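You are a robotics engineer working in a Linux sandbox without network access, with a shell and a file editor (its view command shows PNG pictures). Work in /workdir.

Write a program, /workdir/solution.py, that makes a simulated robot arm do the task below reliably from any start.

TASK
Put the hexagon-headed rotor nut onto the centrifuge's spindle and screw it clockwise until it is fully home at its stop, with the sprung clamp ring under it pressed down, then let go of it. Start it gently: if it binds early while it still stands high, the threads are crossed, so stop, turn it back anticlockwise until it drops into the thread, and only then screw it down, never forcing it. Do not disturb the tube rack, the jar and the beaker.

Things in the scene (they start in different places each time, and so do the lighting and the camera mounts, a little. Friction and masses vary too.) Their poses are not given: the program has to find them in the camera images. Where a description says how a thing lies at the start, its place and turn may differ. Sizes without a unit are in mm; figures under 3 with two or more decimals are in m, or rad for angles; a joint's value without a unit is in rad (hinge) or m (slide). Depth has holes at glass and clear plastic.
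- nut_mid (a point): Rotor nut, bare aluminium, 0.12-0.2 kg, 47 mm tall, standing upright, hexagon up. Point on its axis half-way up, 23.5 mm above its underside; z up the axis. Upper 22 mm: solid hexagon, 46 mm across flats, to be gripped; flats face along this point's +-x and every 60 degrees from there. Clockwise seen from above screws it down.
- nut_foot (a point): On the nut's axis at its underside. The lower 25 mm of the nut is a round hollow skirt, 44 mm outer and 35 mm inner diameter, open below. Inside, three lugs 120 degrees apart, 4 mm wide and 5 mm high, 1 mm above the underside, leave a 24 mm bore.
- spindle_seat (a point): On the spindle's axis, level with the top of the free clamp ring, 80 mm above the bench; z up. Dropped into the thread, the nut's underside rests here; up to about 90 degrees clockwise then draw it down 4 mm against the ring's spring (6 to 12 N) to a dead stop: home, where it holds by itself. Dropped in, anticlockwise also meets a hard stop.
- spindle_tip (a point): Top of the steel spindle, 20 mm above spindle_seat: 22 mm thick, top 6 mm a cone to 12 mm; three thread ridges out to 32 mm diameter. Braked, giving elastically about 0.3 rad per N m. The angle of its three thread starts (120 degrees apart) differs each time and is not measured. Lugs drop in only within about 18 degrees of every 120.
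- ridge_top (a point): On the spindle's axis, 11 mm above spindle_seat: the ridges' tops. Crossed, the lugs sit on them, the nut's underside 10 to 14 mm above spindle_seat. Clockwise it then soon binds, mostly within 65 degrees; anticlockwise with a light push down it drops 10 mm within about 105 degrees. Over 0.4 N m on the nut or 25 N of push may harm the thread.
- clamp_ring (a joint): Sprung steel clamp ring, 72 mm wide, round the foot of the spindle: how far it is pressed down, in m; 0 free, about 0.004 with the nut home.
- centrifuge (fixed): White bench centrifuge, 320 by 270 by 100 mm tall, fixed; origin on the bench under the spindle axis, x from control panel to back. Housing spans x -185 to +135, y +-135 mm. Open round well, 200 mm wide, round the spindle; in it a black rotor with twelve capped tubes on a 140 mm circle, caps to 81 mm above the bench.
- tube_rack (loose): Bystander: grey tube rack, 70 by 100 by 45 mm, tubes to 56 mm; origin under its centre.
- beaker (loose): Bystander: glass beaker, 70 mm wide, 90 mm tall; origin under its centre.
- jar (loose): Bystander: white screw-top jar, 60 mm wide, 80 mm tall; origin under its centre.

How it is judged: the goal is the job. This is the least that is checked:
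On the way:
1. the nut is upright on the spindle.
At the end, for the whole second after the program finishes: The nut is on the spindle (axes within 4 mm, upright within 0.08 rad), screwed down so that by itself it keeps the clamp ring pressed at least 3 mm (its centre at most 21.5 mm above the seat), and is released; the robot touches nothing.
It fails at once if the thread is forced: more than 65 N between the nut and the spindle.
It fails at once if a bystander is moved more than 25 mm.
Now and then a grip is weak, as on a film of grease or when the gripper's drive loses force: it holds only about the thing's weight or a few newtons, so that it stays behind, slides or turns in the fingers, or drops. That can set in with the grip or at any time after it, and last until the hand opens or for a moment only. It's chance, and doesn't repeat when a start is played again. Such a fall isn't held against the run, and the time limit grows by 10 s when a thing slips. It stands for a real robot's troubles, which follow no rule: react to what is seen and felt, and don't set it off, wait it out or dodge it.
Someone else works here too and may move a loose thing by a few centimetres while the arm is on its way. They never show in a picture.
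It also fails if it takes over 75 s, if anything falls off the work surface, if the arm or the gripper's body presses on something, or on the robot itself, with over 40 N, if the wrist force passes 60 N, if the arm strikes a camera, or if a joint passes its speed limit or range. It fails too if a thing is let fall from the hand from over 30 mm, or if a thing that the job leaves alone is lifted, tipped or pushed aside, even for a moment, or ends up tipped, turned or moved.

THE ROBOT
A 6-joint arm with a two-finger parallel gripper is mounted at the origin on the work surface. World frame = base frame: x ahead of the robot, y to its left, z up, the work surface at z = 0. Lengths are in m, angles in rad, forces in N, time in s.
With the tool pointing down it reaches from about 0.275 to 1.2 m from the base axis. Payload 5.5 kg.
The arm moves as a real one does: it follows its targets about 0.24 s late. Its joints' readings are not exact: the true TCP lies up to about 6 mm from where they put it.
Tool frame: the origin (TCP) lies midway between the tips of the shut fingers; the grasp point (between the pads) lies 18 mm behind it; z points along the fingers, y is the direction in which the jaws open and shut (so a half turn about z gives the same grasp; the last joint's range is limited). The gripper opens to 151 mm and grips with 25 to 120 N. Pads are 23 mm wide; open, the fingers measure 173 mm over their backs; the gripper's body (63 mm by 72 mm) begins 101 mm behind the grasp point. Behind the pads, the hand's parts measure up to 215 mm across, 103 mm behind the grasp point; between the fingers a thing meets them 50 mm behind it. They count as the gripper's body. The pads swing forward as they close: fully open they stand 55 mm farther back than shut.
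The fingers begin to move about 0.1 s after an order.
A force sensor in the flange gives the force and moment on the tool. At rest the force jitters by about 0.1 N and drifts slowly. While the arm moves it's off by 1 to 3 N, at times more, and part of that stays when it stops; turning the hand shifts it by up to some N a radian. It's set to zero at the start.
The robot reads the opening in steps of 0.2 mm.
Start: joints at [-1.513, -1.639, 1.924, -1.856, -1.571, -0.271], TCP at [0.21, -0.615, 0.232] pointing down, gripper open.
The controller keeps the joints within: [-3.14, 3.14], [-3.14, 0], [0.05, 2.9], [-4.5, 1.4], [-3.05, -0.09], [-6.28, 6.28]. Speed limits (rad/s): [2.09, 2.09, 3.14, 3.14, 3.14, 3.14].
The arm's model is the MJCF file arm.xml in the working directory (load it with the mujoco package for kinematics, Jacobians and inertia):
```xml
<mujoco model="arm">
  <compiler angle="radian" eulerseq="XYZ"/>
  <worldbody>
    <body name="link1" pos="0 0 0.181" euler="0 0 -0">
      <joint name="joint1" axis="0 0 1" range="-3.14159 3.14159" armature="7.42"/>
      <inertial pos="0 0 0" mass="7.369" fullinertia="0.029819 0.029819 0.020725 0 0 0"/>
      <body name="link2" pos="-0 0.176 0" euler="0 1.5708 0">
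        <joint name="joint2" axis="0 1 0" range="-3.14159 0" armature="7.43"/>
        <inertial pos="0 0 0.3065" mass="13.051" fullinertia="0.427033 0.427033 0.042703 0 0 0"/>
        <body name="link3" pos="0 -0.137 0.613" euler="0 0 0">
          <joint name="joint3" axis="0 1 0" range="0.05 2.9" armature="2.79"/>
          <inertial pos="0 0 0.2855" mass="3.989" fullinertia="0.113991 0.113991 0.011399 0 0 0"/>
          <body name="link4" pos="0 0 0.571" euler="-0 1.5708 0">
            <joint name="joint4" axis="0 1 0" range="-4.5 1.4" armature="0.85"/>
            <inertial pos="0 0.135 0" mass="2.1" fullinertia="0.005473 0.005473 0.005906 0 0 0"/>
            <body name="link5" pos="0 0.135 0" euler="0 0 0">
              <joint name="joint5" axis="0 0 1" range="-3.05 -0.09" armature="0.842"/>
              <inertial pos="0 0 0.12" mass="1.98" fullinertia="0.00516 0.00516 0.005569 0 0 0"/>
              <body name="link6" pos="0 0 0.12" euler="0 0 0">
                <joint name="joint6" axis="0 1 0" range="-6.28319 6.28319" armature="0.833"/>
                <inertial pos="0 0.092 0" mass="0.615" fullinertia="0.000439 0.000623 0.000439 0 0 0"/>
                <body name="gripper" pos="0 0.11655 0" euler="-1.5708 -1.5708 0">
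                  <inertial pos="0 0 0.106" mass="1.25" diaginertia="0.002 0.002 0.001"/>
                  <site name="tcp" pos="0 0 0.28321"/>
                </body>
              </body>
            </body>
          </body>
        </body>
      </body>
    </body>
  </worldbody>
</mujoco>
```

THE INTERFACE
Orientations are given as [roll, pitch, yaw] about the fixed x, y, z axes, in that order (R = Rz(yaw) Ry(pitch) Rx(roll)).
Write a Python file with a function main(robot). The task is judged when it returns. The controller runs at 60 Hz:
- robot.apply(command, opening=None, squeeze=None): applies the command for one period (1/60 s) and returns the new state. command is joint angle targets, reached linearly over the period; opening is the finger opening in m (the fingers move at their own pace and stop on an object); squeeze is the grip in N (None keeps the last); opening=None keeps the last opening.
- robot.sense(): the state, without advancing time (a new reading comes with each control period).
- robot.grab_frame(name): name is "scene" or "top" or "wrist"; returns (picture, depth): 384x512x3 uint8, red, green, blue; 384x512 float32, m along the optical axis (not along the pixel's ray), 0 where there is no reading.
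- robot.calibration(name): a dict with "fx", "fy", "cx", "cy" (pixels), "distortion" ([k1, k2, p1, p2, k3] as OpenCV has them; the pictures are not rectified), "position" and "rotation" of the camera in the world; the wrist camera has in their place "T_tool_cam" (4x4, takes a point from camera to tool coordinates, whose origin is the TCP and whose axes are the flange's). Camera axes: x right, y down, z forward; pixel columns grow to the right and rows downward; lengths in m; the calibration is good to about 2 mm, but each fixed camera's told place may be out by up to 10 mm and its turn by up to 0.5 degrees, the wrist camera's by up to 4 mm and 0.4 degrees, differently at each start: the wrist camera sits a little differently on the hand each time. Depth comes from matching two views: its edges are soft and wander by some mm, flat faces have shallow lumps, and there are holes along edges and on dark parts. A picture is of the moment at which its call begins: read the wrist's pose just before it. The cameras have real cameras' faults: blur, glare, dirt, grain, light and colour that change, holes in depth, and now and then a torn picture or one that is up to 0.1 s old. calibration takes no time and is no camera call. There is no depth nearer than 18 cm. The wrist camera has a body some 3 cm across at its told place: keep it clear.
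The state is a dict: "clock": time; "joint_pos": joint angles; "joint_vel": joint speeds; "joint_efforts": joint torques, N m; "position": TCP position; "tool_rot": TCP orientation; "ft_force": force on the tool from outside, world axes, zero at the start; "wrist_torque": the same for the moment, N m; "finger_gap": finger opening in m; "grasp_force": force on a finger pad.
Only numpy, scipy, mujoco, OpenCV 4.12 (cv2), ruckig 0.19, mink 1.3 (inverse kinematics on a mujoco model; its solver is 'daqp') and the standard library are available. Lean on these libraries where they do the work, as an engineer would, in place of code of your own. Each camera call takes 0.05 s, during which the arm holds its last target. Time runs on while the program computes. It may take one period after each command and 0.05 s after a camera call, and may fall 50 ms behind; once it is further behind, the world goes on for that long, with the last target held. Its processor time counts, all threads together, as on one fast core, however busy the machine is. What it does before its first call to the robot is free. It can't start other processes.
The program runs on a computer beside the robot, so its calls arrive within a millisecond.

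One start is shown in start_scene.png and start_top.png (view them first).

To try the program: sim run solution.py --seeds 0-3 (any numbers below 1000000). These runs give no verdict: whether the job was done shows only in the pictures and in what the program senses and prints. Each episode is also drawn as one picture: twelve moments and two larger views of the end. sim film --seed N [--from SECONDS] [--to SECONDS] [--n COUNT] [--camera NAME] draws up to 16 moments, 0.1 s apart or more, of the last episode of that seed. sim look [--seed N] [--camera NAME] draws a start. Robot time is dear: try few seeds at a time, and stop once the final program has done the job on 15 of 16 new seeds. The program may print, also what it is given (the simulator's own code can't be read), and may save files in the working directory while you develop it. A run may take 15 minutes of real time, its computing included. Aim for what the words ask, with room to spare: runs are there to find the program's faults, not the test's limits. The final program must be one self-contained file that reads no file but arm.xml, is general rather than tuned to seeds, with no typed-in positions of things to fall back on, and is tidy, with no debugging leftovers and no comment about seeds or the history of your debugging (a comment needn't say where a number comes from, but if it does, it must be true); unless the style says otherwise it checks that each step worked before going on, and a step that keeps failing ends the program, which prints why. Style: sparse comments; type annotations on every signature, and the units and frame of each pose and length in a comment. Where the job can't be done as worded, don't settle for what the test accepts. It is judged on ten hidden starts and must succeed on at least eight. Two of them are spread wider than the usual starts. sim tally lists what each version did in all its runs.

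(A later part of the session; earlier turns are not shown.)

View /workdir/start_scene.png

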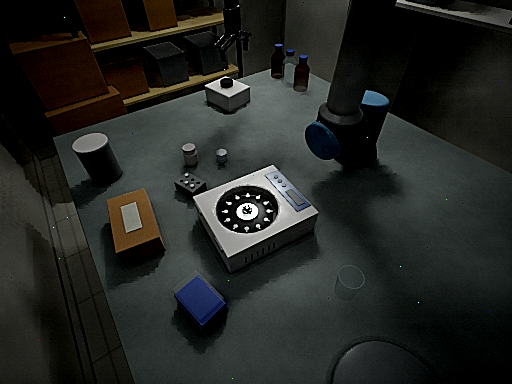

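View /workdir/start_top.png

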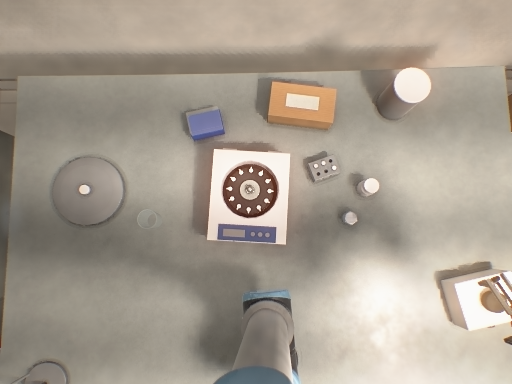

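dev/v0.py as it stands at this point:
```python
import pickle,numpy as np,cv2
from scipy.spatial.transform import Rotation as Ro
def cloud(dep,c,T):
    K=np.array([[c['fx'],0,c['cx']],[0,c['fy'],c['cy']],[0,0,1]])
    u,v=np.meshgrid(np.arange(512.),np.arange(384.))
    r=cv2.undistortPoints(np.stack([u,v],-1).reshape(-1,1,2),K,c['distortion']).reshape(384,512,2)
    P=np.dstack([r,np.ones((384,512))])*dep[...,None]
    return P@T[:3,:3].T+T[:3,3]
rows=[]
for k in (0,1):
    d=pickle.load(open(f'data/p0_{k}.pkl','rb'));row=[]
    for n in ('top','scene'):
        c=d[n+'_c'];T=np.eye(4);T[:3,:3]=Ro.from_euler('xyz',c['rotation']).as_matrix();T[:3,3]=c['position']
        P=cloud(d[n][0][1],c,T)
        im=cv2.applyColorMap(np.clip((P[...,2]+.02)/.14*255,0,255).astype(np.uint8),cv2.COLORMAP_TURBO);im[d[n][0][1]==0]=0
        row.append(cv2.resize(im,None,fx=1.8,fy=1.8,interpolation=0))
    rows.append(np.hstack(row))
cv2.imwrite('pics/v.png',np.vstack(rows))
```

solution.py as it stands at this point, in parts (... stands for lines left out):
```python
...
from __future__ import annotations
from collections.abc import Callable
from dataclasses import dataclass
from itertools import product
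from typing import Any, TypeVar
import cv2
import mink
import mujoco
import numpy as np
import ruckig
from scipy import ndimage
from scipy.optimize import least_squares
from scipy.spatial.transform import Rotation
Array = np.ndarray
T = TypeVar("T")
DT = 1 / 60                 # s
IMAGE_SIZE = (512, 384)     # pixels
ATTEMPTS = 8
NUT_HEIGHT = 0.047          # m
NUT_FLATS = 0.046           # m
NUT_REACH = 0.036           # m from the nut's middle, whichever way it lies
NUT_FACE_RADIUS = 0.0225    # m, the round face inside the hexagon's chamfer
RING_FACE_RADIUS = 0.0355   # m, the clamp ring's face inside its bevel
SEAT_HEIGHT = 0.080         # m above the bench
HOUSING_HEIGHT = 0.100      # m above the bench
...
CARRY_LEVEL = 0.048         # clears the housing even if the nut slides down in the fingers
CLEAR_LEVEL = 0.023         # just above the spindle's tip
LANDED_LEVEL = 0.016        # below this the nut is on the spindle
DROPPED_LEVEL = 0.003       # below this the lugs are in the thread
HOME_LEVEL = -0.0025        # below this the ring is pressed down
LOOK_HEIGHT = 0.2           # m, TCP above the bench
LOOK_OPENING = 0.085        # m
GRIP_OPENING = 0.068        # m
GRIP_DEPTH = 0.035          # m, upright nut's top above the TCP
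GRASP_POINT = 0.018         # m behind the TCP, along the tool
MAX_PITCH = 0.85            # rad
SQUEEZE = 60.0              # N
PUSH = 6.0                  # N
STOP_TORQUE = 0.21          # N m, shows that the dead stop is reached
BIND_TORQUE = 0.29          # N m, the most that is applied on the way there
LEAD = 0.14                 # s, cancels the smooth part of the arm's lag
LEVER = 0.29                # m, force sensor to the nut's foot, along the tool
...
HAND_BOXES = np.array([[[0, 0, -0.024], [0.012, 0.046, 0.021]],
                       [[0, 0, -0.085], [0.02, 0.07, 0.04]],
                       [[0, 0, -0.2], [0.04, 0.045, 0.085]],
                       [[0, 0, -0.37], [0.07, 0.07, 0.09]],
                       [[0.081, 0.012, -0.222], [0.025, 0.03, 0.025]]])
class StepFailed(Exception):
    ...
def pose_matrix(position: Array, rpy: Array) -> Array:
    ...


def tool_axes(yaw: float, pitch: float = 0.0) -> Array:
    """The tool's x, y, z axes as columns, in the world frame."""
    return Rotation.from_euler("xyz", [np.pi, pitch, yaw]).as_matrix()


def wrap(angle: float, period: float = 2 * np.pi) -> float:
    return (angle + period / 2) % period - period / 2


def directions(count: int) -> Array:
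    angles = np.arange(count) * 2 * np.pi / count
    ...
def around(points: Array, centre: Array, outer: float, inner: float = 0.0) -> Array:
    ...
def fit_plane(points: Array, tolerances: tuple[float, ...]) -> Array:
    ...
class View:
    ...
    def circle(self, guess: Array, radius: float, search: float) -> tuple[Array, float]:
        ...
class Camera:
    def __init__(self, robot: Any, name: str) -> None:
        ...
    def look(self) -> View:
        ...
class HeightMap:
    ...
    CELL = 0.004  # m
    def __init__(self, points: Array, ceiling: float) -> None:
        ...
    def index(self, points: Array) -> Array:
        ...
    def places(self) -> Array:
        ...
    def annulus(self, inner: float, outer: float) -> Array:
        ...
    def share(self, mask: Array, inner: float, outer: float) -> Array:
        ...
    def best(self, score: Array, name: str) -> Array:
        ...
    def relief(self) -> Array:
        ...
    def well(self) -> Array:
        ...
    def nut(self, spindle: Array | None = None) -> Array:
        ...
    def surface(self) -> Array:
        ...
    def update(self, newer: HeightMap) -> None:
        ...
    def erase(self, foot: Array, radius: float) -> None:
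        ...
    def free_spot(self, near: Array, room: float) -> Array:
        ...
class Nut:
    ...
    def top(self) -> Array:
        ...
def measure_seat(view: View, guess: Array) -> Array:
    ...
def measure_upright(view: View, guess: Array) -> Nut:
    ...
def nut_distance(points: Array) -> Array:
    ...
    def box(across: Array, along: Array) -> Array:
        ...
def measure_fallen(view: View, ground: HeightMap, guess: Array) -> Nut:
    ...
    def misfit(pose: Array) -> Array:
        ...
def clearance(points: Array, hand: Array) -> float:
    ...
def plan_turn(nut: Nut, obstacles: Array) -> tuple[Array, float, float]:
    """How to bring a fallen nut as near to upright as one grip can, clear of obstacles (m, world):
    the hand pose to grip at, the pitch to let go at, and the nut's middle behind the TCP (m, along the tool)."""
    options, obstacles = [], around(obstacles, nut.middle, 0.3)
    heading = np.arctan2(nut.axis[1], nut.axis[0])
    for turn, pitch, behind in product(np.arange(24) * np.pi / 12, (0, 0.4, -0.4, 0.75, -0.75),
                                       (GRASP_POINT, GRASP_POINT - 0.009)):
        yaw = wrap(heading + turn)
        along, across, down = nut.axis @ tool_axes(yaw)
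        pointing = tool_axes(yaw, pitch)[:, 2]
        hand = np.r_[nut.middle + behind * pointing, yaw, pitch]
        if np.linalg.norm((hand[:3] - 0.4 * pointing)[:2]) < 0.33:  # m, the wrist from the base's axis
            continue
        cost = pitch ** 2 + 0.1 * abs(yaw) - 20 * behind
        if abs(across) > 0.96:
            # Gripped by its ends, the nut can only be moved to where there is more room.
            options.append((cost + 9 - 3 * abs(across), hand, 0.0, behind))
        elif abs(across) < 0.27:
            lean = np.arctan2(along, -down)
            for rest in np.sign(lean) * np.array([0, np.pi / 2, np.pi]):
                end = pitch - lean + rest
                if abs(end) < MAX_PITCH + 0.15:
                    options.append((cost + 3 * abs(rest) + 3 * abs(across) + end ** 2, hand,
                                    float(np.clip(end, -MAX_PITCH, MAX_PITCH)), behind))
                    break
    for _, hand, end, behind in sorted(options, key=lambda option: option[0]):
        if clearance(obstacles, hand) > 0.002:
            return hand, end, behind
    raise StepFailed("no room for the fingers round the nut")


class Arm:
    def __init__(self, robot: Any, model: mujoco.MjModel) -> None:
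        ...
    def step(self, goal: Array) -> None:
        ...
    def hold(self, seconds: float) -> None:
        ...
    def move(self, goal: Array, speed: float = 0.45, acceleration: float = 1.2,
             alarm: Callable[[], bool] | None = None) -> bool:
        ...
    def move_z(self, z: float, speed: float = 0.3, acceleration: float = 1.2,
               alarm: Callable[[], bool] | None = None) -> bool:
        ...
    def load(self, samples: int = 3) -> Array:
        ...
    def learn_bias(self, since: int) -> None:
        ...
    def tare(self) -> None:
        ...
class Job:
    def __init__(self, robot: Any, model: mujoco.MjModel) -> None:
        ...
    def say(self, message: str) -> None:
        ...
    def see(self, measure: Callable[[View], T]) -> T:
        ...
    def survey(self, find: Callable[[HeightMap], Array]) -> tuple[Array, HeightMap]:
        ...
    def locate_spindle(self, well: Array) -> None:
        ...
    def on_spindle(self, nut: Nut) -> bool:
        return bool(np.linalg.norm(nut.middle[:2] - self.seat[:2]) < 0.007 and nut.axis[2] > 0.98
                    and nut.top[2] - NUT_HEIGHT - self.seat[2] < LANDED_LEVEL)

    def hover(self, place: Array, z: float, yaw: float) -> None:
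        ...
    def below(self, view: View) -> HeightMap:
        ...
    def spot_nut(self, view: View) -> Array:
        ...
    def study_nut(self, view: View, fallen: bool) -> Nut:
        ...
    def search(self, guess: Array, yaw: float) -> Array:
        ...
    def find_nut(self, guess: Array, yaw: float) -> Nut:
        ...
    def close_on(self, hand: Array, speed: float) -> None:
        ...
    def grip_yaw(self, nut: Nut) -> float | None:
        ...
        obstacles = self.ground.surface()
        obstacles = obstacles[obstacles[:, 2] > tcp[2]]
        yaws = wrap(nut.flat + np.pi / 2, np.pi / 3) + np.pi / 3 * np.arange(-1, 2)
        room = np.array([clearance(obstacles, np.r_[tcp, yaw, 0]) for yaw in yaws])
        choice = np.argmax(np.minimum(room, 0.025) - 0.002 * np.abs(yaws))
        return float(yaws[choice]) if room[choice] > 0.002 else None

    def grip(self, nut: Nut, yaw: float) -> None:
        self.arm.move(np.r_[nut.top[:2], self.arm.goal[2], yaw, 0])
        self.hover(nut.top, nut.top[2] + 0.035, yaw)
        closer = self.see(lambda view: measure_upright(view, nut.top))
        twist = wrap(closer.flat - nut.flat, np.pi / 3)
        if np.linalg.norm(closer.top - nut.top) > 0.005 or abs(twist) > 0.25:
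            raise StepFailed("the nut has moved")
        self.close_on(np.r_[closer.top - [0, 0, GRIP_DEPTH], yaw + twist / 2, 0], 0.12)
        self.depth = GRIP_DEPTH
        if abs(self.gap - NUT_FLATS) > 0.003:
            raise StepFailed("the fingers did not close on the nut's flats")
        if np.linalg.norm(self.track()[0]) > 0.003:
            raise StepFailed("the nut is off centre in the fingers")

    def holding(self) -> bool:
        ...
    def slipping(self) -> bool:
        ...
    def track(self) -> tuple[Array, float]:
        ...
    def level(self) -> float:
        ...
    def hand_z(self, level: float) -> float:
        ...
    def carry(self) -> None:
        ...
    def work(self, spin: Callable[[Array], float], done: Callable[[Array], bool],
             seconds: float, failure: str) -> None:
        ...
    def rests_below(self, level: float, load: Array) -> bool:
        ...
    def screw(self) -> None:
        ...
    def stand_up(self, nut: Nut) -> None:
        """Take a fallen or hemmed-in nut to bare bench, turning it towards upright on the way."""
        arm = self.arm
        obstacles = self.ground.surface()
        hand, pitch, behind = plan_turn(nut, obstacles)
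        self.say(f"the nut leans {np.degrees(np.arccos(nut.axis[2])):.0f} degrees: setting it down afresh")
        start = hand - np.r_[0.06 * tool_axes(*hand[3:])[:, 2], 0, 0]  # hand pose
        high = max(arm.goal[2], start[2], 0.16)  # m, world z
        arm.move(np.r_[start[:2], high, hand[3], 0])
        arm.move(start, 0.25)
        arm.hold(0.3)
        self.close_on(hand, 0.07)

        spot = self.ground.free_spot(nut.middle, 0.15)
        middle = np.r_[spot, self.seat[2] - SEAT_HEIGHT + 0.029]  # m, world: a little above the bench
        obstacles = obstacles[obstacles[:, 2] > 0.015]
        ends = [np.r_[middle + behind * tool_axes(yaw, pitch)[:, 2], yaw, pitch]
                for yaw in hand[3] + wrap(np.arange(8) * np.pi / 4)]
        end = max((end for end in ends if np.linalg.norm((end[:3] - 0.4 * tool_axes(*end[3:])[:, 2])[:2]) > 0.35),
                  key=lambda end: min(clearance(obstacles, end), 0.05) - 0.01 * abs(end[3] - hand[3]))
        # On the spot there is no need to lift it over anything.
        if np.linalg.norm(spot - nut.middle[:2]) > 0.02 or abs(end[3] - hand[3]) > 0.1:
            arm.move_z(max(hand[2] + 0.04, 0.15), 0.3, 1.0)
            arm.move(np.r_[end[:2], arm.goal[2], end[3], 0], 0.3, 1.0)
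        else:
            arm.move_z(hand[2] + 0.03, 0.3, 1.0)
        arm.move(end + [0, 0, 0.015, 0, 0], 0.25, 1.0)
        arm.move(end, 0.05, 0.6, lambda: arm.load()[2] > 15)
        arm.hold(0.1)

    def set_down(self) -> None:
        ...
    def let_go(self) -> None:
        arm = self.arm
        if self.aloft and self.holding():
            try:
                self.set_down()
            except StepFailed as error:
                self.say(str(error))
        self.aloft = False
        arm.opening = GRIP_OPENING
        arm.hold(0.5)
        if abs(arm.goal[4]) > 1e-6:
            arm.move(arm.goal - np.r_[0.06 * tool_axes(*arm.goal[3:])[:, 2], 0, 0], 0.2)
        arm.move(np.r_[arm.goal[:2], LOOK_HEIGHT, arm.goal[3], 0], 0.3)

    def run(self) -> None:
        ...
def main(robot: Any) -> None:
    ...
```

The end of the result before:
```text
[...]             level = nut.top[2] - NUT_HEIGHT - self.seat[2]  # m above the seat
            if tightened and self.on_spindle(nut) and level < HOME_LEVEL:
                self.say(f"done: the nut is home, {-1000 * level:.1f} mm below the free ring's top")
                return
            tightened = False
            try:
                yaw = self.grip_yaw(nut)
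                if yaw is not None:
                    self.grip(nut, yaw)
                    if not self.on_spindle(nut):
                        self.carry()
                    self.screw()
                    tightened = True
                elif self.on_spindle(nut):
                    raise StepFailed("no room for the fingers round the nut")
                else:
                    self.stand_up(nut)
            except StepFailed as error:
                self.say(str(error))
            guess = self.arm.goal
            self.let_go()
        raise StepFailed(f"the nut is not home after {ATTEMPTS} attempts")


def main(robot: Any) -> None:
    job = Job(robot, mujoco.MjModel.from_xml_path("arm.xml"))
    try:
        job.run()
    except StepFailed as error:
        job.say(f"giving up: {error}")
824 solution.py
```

```bash
cd /workdir; python - <<'E'
s=open('solution.py').read()
def rep(a,b):
    global s
    assert s.count(a)==1,a
    s=s.replace(a,b)
rep('''        return bool(np.linalg.norm(nut.middle[:2] - self.seat[:2]) < 0.007 and nut.axis[2] > 0.98
                    and nut.top[2] - NUT_HEIGHT - self.seat[2] < LANDED_LEVEL)
''','''        """A nut that is cocked counts only if it is so low that its lugs may be caught."""
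        limit = LANDED_LEVEL if nut.flat is not None else 0.008  # m above the seat
        return bool(np.linalg.norm(nut.middle[:2] - self.seat[:2]) < 0.007 and nut.axis[2] > 0.98
                    and nut.top[2] - NUT_HEIGHT - self.seat[2] < limit)
''')
rep('''def wrap(angle''','''def backed_off(hand: Array, distance: float) -> Array:
    """A hand pose drawn back along the tool by distance (m)."""
    return hand - np.r_[distance * tool_axes(*hand[3:])[:, 2], 0, 0]


def wrist_radius(hand: Array) -> float:
    """Level distance (m) of the wrist from the base's axis, at a hand pose."""
    return float(np.linalg.norm(backed_off(hand, 0.4)[:2]))


def wrap(angle''')
rep('''        pointing = tool_axes(yaw, pitch)[:, 2]
        hand = np.r_[nut.middle + behind * pointing, yaw, pitch]
        if np.linalg.norm((hand[:3] - 0.4 * pointing)[:2]) < 0.33:  # m, the wrist from the base's axis
''','''        hand = backed_off(np.r_[nut.middle, yaw, pitch], -behind)
        if wrist_radius(hand) < 0.33:
''')
rep("start = hand - np.r_[0.06 * tool_axes(*hand[3:])[:, 2], 0, 0]  # hand pose","start = backed_off(hand, 0.06)")
rep('''        ends = [np.r_[middle + behind * tool_axes(yaw, pitch)[:, 2], yaw, pitch]
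                for yaw in hand[3] + wrap(np.arange(8) * np.pi / 4)]
        end = max((end for end in ends if np.linalg.norm((end[:3] - 0.4 * tool_axes(*end[3:])[:, 2])[:2]) > 0.35),
''','''        ends = [backed_off(np.r_[middle, yaw, pitch], -behind) for yaw in hand[3] + wrap(np.arange(8) * np.pi / 4)]
        end = max((end for end in ends if wrist_radius(end) > 0.335),
''')
rep("arm.move(arm.goal - np.r_[0.06 * tool_axes(*arm.goal[3:])[:, 2], 0, 0], 0.2)","arm.move(backed_off(arm.goal, 0.06), 0.2)")
rep('''    def grip(self, nut: Nut, yaw: float) -> None:
''','''    def grip(self, nut: Nut, yaw: float) -> None:
        """Grip the upright nut from above at yaw (rad, world), after a last close look."""
''')
open('solution.py','w').write(s)
E
python dev/kin.py | awk '/no room/{n++}END{print NR" cases, no room: "n+0}'
cat > dev/fz.py <<'E'
exec(open('dev/kin.py').read().split('rng=')[0])
rng=np.random.default_rng(1);r=K();a=S.Arm(r,m);a.step=lambda g:setattr(a,'goal',np.array(g));n=0
for i in range(6000):
    g=a.goal+rng.normal(size=5)*10.**rng.integers(-17,0,5)*rng.integers(0,2,5);k=[0,rng.integers(1,60)]
    def al(): k[0]+=1;return k[0]>k[1]
    try: a.move(g,rng.choice([.05,.12,.3,.45]),rng.choice([.5,.8,1.2]),al if i%2 else None)
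    except Exception as e: n+=1;print(str(e)[:200])
    assert np.isfinite(a.goal).all() and (i%2 or np.allclose(a.goal,g,atol=1e-7))
print('errors',n)
E
PYTHONPATH=dev python dev/fz.py | tail -5
```

```text
30 cases, no room: 0
Traceback (most recent call last):
  File "/workdir/dev/fz.py", line 1, in <module>
    exec(open('dev/kin.py').read().split('rng=')[0])
    ~~~~^^^^^^^^^^^^^^^^^^^^^^^^^^^^^^^^^^^^^^^^^^^^
  File "<string>", line 1, in <module>
  File "/workdir/dev/off.py", line 2, in <module>
    import pickle,numpy as np,time,solution as S
  File "/workdir/solution.py", line 14, in <module>
    import cv2
ModuleNotFoundError: No module named 'cv2'
```

```bash
cd /workdir; python dev/fz.py 2>&1 | tail -12
```

```text
errors 0
```

```bash
cd /workdir; sim run solution.py --seeds 100-107 | grep -v drawn
```

```text
seed 100: ran (38.12 s, 0.1 s of it while the program computed)
  peaks (forces smoothed over 0.04 s; joint_speed as a share of its limit): {'wrist_N': 8.62, 'joint_speed': 0.64}
  printed:
     20.9 s  the nut stands 14 mm high, crossed: turning it back
     27.9 s  the nut is in the thread: screwing it down
     36.8 s  done: the nut is home, 3.6 mm below the free ring's top
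seed 101: ran (35.08 s, 0.12 s of it while the program computed)
  peaks (forces smoothed over 0.04 s; joint_speed as a share of its limit): {'wrist_N': 10.32, 'joint_speed': 0.64}
  printed:
     20.8 s  the nut stands 11 mm high, crossed: turning it back
     24.6 s  the nut is in the thread: screwing it down
     33.7 s  done: the nut is home, 3.5 mm below the free ring's top
seed 102: ran (37.52 s, 0.13 s of it while the program computed)
  peaks (forces smoothed over 0.04 s; joint_speed as a share of its limit): {'wrist_N': 8.99, 'joint_speed': 0.64}; upsets: ['nut was moved 26 mm at 1.1 s']
  printed:
     20.2 s  the nut stands 14 mm high, crossed: turning it back
     27.2 s  the nut is in the thread: screwing it down
     36.2 s  done: the nut is home, 3.4 mm below the free ring's top
seed 103: ran (36.92 s, 0.12 s of it while the program computed)
  peaks (forces smoothed over 0.04 s; joint_speed as a share of its limit): {'wrist_N': 8.13, 'joint_speed': 0.64}; upsets: ['nut was moved 18 mm at 0.8 s']
  printed:
     21.2 s  the nut stands 10 mm high, crossed: turning it back
     26.6 s  the nut is in the thread: screwing it down
     35.6 s  done: the nut is home, 3.3 mm below the free ring's top
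seed 104: ran (36.15 s, 0.05 s of it while the program computed)
  peaks (forces smoothed over 0.04 s; joint_speed as a share of its limit): {'wrist_N': 8.25, 'joint_speed': 0.64}
  printed:
     19.9 s  the nut stands 14 mm high, crossed: turning it back
     26.4 s  the nut is in the thread: screwing it down
     34.8 s  done: the nut is home, 3.5 mm below the free ring's top
seed 105: ran (46.17 s, 0.05 s of it while the program computed)
  peaks (forces smoothed over 0.04 s; joint_speed as a share of its limit): {'wrist_N': 8.59, 'joint_speed': 0.64}; upsets: ['nut was moved 29 mm at 1.3 s']
  printed:
     15.6 s  the nut slips while it is carried
     32.3 s  the nut stands 10 mm high, crossed: turning it back
     35.5 s  the nut is in the thread: screwing it down
     44.8 s  done: the nut is home, 3.2 mm below the free ring's top
seed 106: ran (35.51 s, 0.06 s of it while the program computed)
  peaks (forces smoothed over 0.04 s; joint_speed as a share of its limit): {'wrist_N': 9.22, 'joint_speed': 0.64}
  printed:
     21.2 s  the nut stands 11 mm high, crossed: turning it back
     25.1 s  the nut is in the thread: screwing it down
     34.2 s  done: the nut is home, 3.5 mm below the free ring's top
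seed 107: ran (35.88 s, 0.12 s of it while the program computed)
  peaks (forces smoothed over 0.04 s; joint_speed as a share of its limit): {'wrist_N': 8.4, 'joint_speed': 0.64}
  printed:
     20.8 s  the nut stands 11 mm high, crossed: turning it back
     25.5 s  the nut is in the thread: screwing it down
     34.5 s  done: the nut is home, 3.5 mm below the free ring's top
8 run
```

```bash
cd /workdir; sim run solution.py --seeds 108-115 | grep -v drawn; sim film --seed 105 --from 14.6 --to 20.6 --n 16 --camera wrist; ls pics | grep -E "_(1[01][0-9])\.png"
```

```text
seed 108: ran (34.88 s, 0.12 s of it while the program computed)
  peaks (forces smoothed over 0.04 s; joint_speed as a share of its limit): {'wrist_N': 7.29, 'joint_speed': 0.64}; upsets: ['nut was moved 27 mm at 1.0 s']
  printed:
     21.2 s  the nut stands 11 mm high, crossed: turning it back
     24.2 s  the nut is in the thread: screwing it down
     33.5 s  done: the nut is home, 3.3 mm below the free ring's top
seed 109: ran (34.6 s)
  peaks (forces smoothed over 0.04 s; joint_speed as a share of its limit): {'wrist_N': 9.36, 'joint_speed': 0.64}
  printed:
     23.2 s  the nut is in the thread: screwing it down
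     33.2 s  done: the nut is home, 3.1 mm below the free ring's top
seed 110: ran (36.46 s, 0.11 s of it while the program computed)
  peaks (forces smoothed over 0.04 s; joint_speed as a share of its limit): {'wrist_N': 8.46, 'joint_speed': 0.64}
  printed:
     19.8 s  the nut stands 14 mm high, crossed: turning it back
     26.3 s  the nut is in the thread: screwing it down
     35.1 s  done: the nut is home, 3.2 mm below the free ring's top
seed 111: ran (36.66 s, 0.17 s of it while the program computed)
  peaks (forces smoothed over 0.04 s; joint_speed as a share of its limit): {'wrist_N': 9.64, 'joint_speed': 0.64}
  printed:
     20.2 s  the nut stands 14 mm high, crossed: turning it back
     26.8 s  the nut is in the thread: screwing it down
     35.3 s  done: the nut is home, 3.3 mm below the free ring's top
seed 112: ran (37.05 s, 0.07 s of it while the program computed)
  peaks (forces smoothed over 0.04 s; joint_speed as a share of its limit): {'wrist_N': 8.46, 'joint_speed': 0.64}
  printed:
     20.6 s  the nut stands 14 mm high, crossed: turning it back
     27.1 s  the nut is in the thread: screwing it down
     35.7 s  done: the nut is home, 3.5 mm below the free ring's top
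seed 113: ran (36.24 s, 0.14 s of it while the program computed)
  peaks (forces smoothed over 0.04 s; joint_speed as a share of its limit): {'wrist_N': 10.91, 'joint_speed': 0.64}
  printed:
     21.1 s  the nut stands 11 mm high, crossed: turning it back
     26.3 s  the nut is in the thread: screwing it down
     34.9 s  done: the nut is home, 3.4 mm below the free ring's top
seed 114: ran (35.43 s, 0.07 s of it while the program computed)
  peaks (forces smoothed over 0.04 s; joint_speed as a share of its limit): {'wrist_N': 7.59, 'joint_speed': 0.64}
  printed:
     21.3 s  the nut stands 10 mm high, crossed: turning it back
     24.3 s  the nut is in the thread: screwing it down
     34.1 s  done: the nut is home, 3.3 mm below the free ring's top
seed 115: ran (37.59 s, 0.12 s of it while the program computed)
  peaks (forces smoothed over 0.04 s; joint_speed as a share of its limit): {'wrist_N': 7.53, 'joint_speed': 0.64}
  printed:
     21.3 s  the nut stands 13 mm high, crossed: turning it back
     27.6 s  the nut is in the thread: screwing it down
     36.2 s  done: the nut is home, 3.4 mm below the free ring's top
8 run
picture: /workdir/pics/part_1_105.png
film_33_100.png
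film_33_101.png
film_33_102.png
film_33_103.png
film_33_104.png
film_33_105.png
film_33_106.png
film_33_107.png
film_41_108.png
film_41_109.png
film_41_110.png
film_41_111.png
film_41_112.png
film_41_113.png
film_41_114.png
film_41_115.png
part_1_105.png
```

```bash
cd /workdir; python - <<'E'
import cv2,glob,numpy as np,pickle
fs=sorted(glob.glob('pics/film_33_*.png')+glob.glob('pics/film_41_*.png'));T=[]
for f in fs:
    im=cv2.imread(f);a=np.hstack([im[:225,:300],cv2.resize(im[450:675,900:],(300,225)),im[760:985,150:450]]);cv2.putText(a,f[-7:-4],(240,20),0,.7,(0,255,255),2);T.append(a)
cv2.imwrite('pics/v.png',np.vstack([np.hstack(T[i:i+2]) for i in range(0,16,2)]))
for k,t0 in(('3696',22.9),('0399',23.4),('7400',22.9),('4888',24.5)):
    L=[s for q,s in pickle.load(open(f'data/r_{k}.pkl','rb'))['log'] if s['clock']>t0-.1 and s['grasp_force']>30]
    print(k,'travel from ring contact to stop %.2f mm'%(1000*(L[0]['position'][2]-L[-1]['position'][2])))
E
sim tally
```

View /workdir/pics/v.png

View /workdir/pics/part_1_105.png

```text
3696 travel from ring contact to stop 4.13 mm
0399 travel from ring contact to stop 4.48 mm
7400 travel from ring contact to stop 4.34 mm
4888 travel from ring contact to stop 4.19 mm
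version 1, dev/p0.py: 2 runs, on seeds 1-2; peak wrist force 0 N, highest fall 0 mm, largest shift of a thing to be left alone 0 mm
version 2, dev/p1.py: 2 runs, on seeds 1-2; peak wrist force 2 N, highest fall 0 mm, largest shift of a thing to be left alone 0 mm
version 3, dev/run.py: 2 runs, on seeds 1-2; peak wrist force 13 N, highest fall 0 mm, largest shift of a thing to be left alone 0 mm
version 4, dev/run.py: 4 runs, on seeds 3-6; peak wrist force 10 N, highest fall 0 mm, largest shift of a thing to be left alone 0 mm
version 5, dev/inj.py: 11 runs, on seeds 3-6; peak wrist force 11 N, highest fall 99 mm, largest shift of a thing to be left alone 0 mm
version 6, dev/run.py: 4 runs, on seeds 10-13; peak wrist force 9 N, highest fall 0 mm, largest shift of a thing to be left alone 0 mm
version 7, solution.py as it stands: 16 runs, on seeds 100-115; peak wrist force 11 N, highest fall 1 mm, largest shift of a thing to be left alone 0 mm
```

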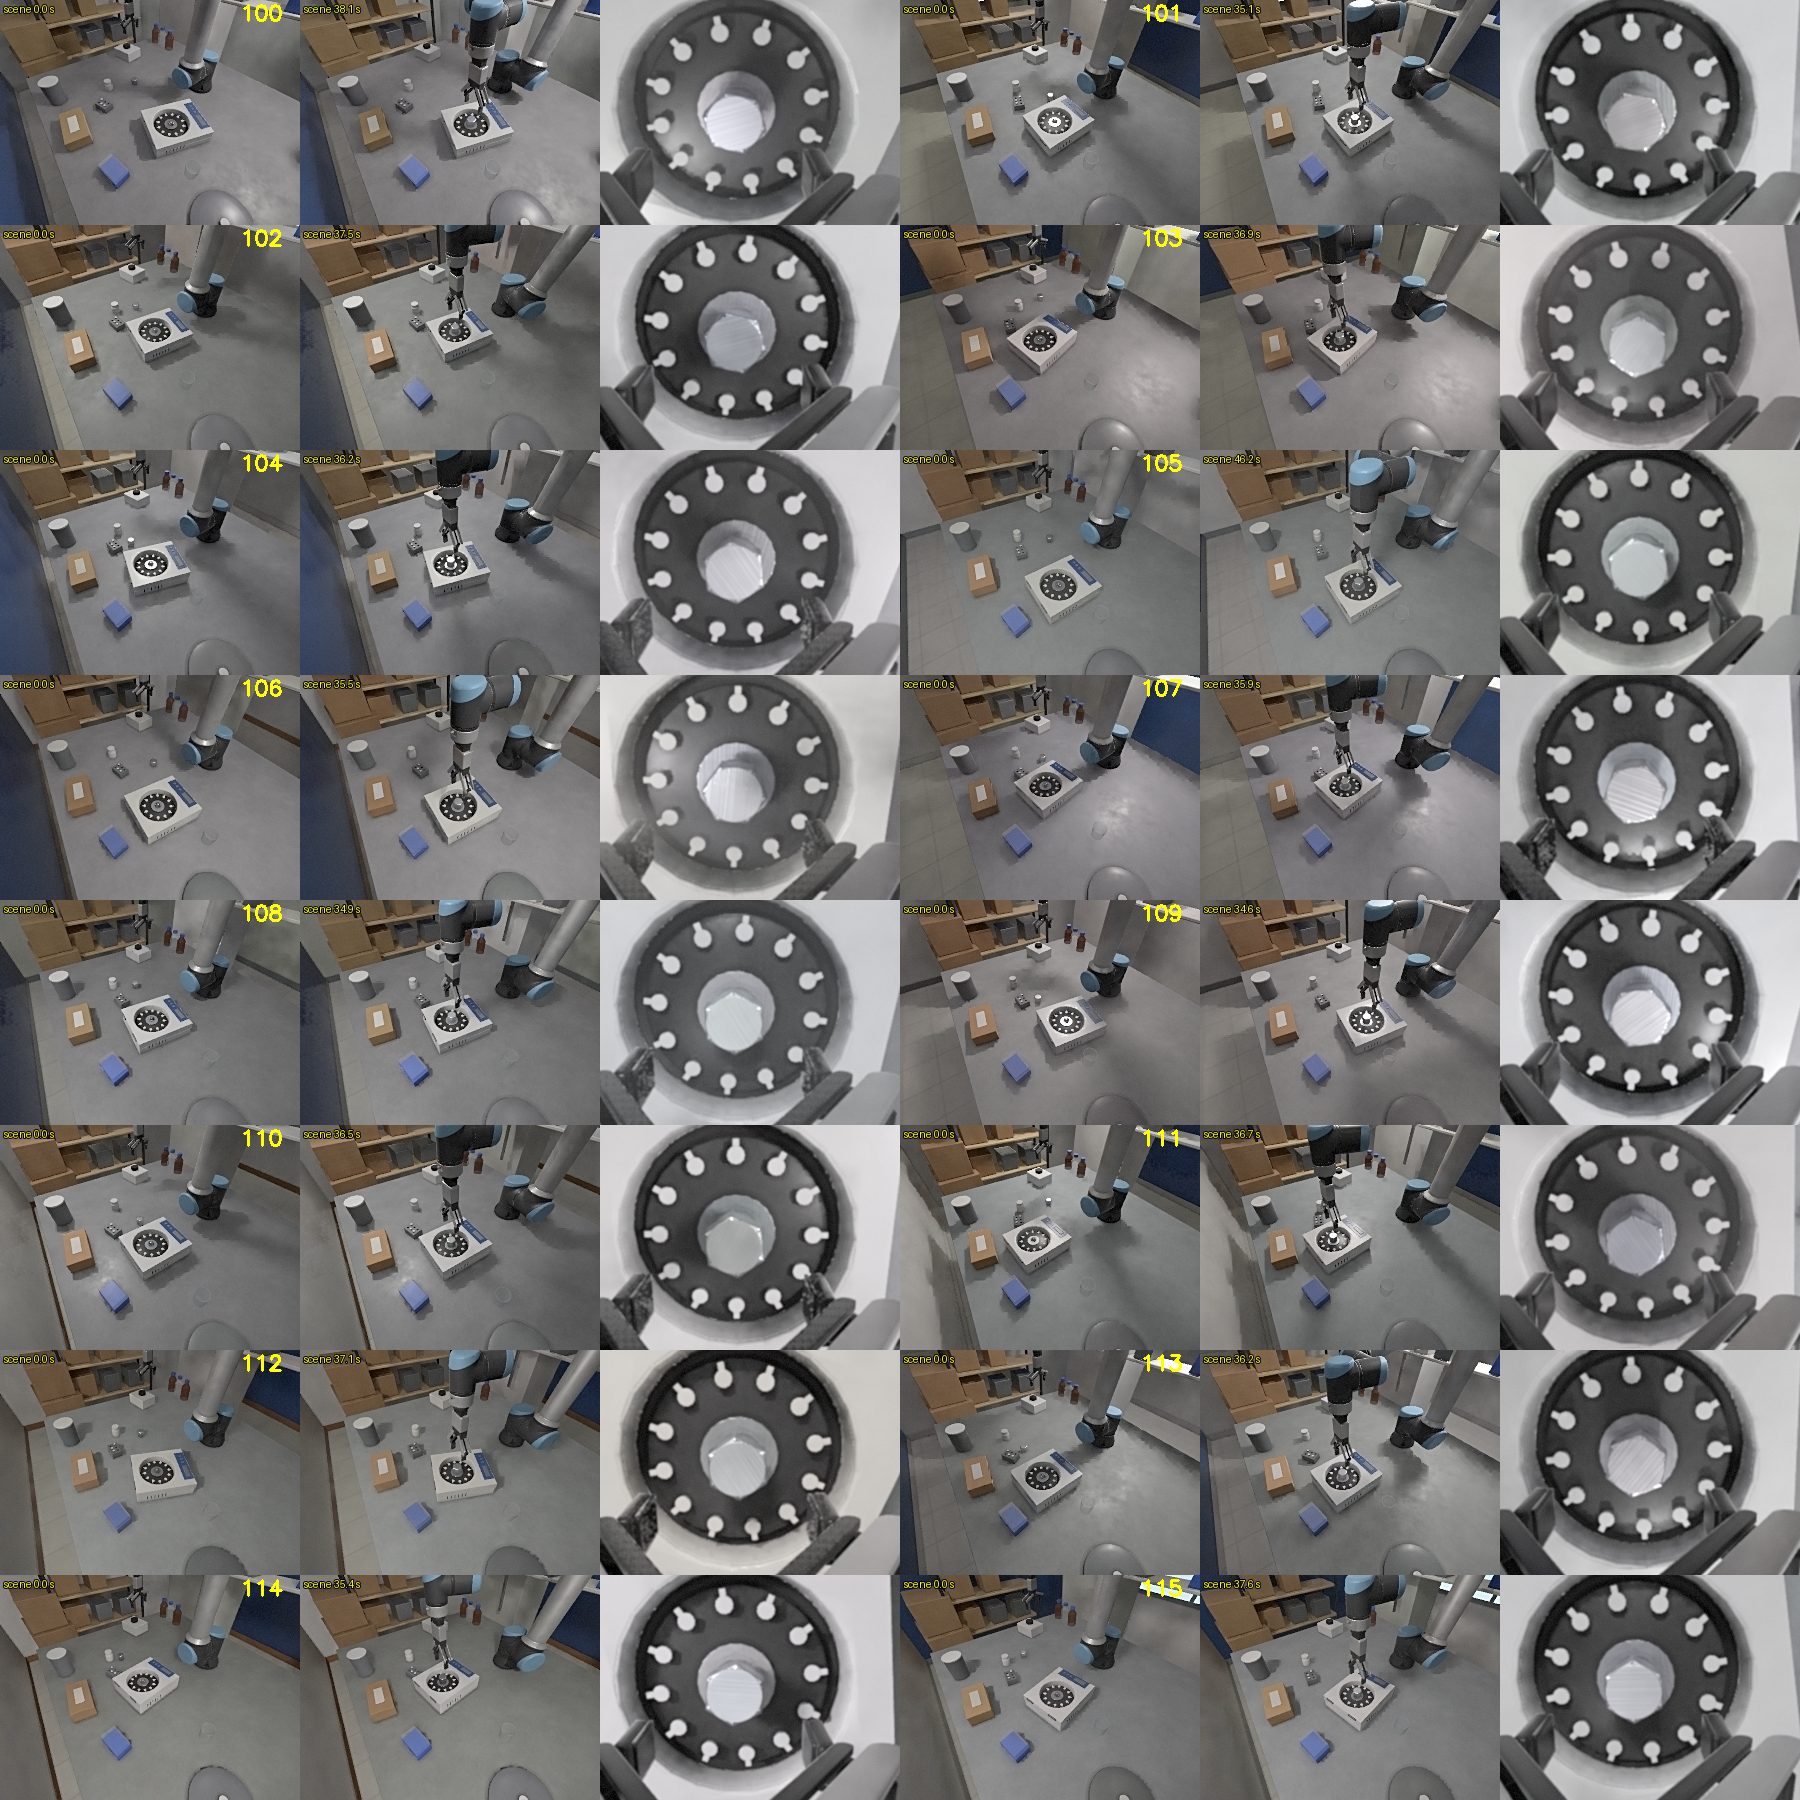

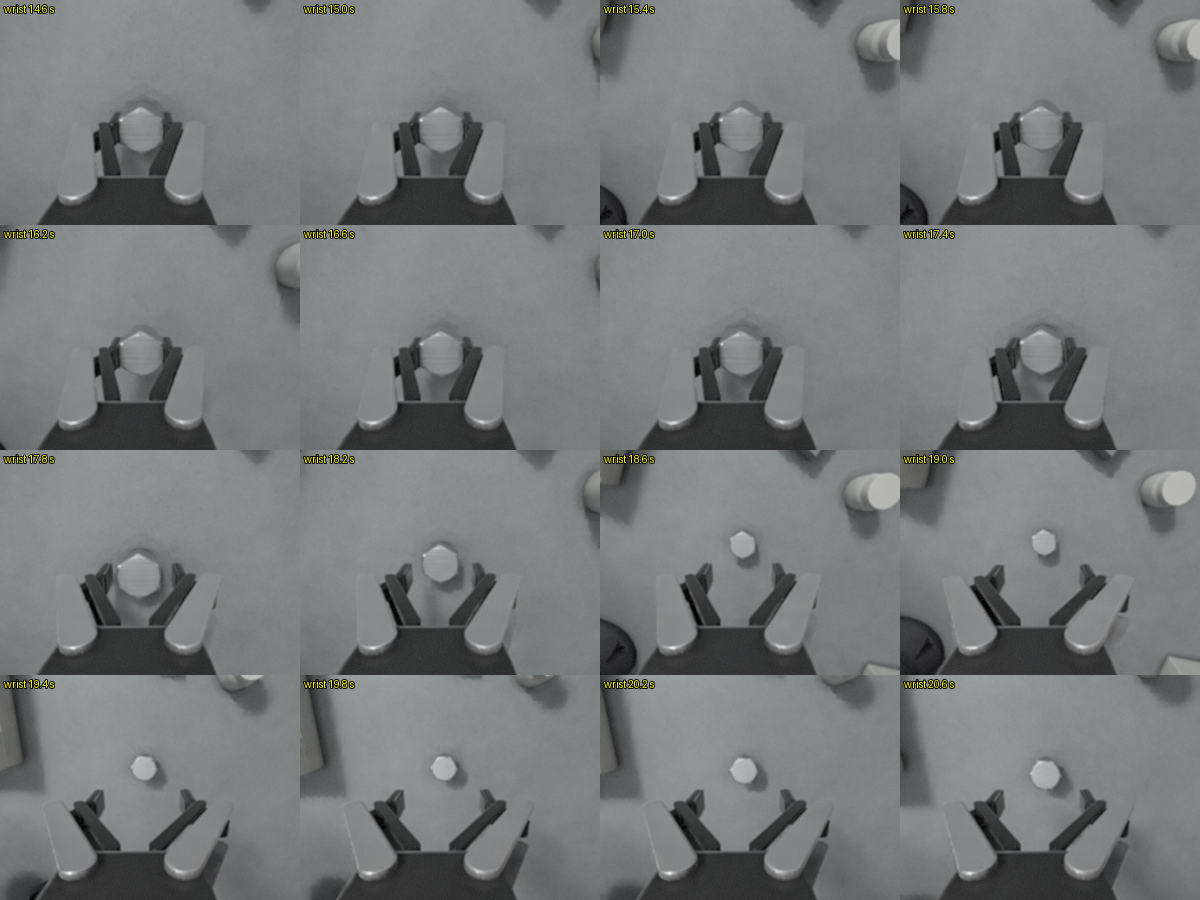

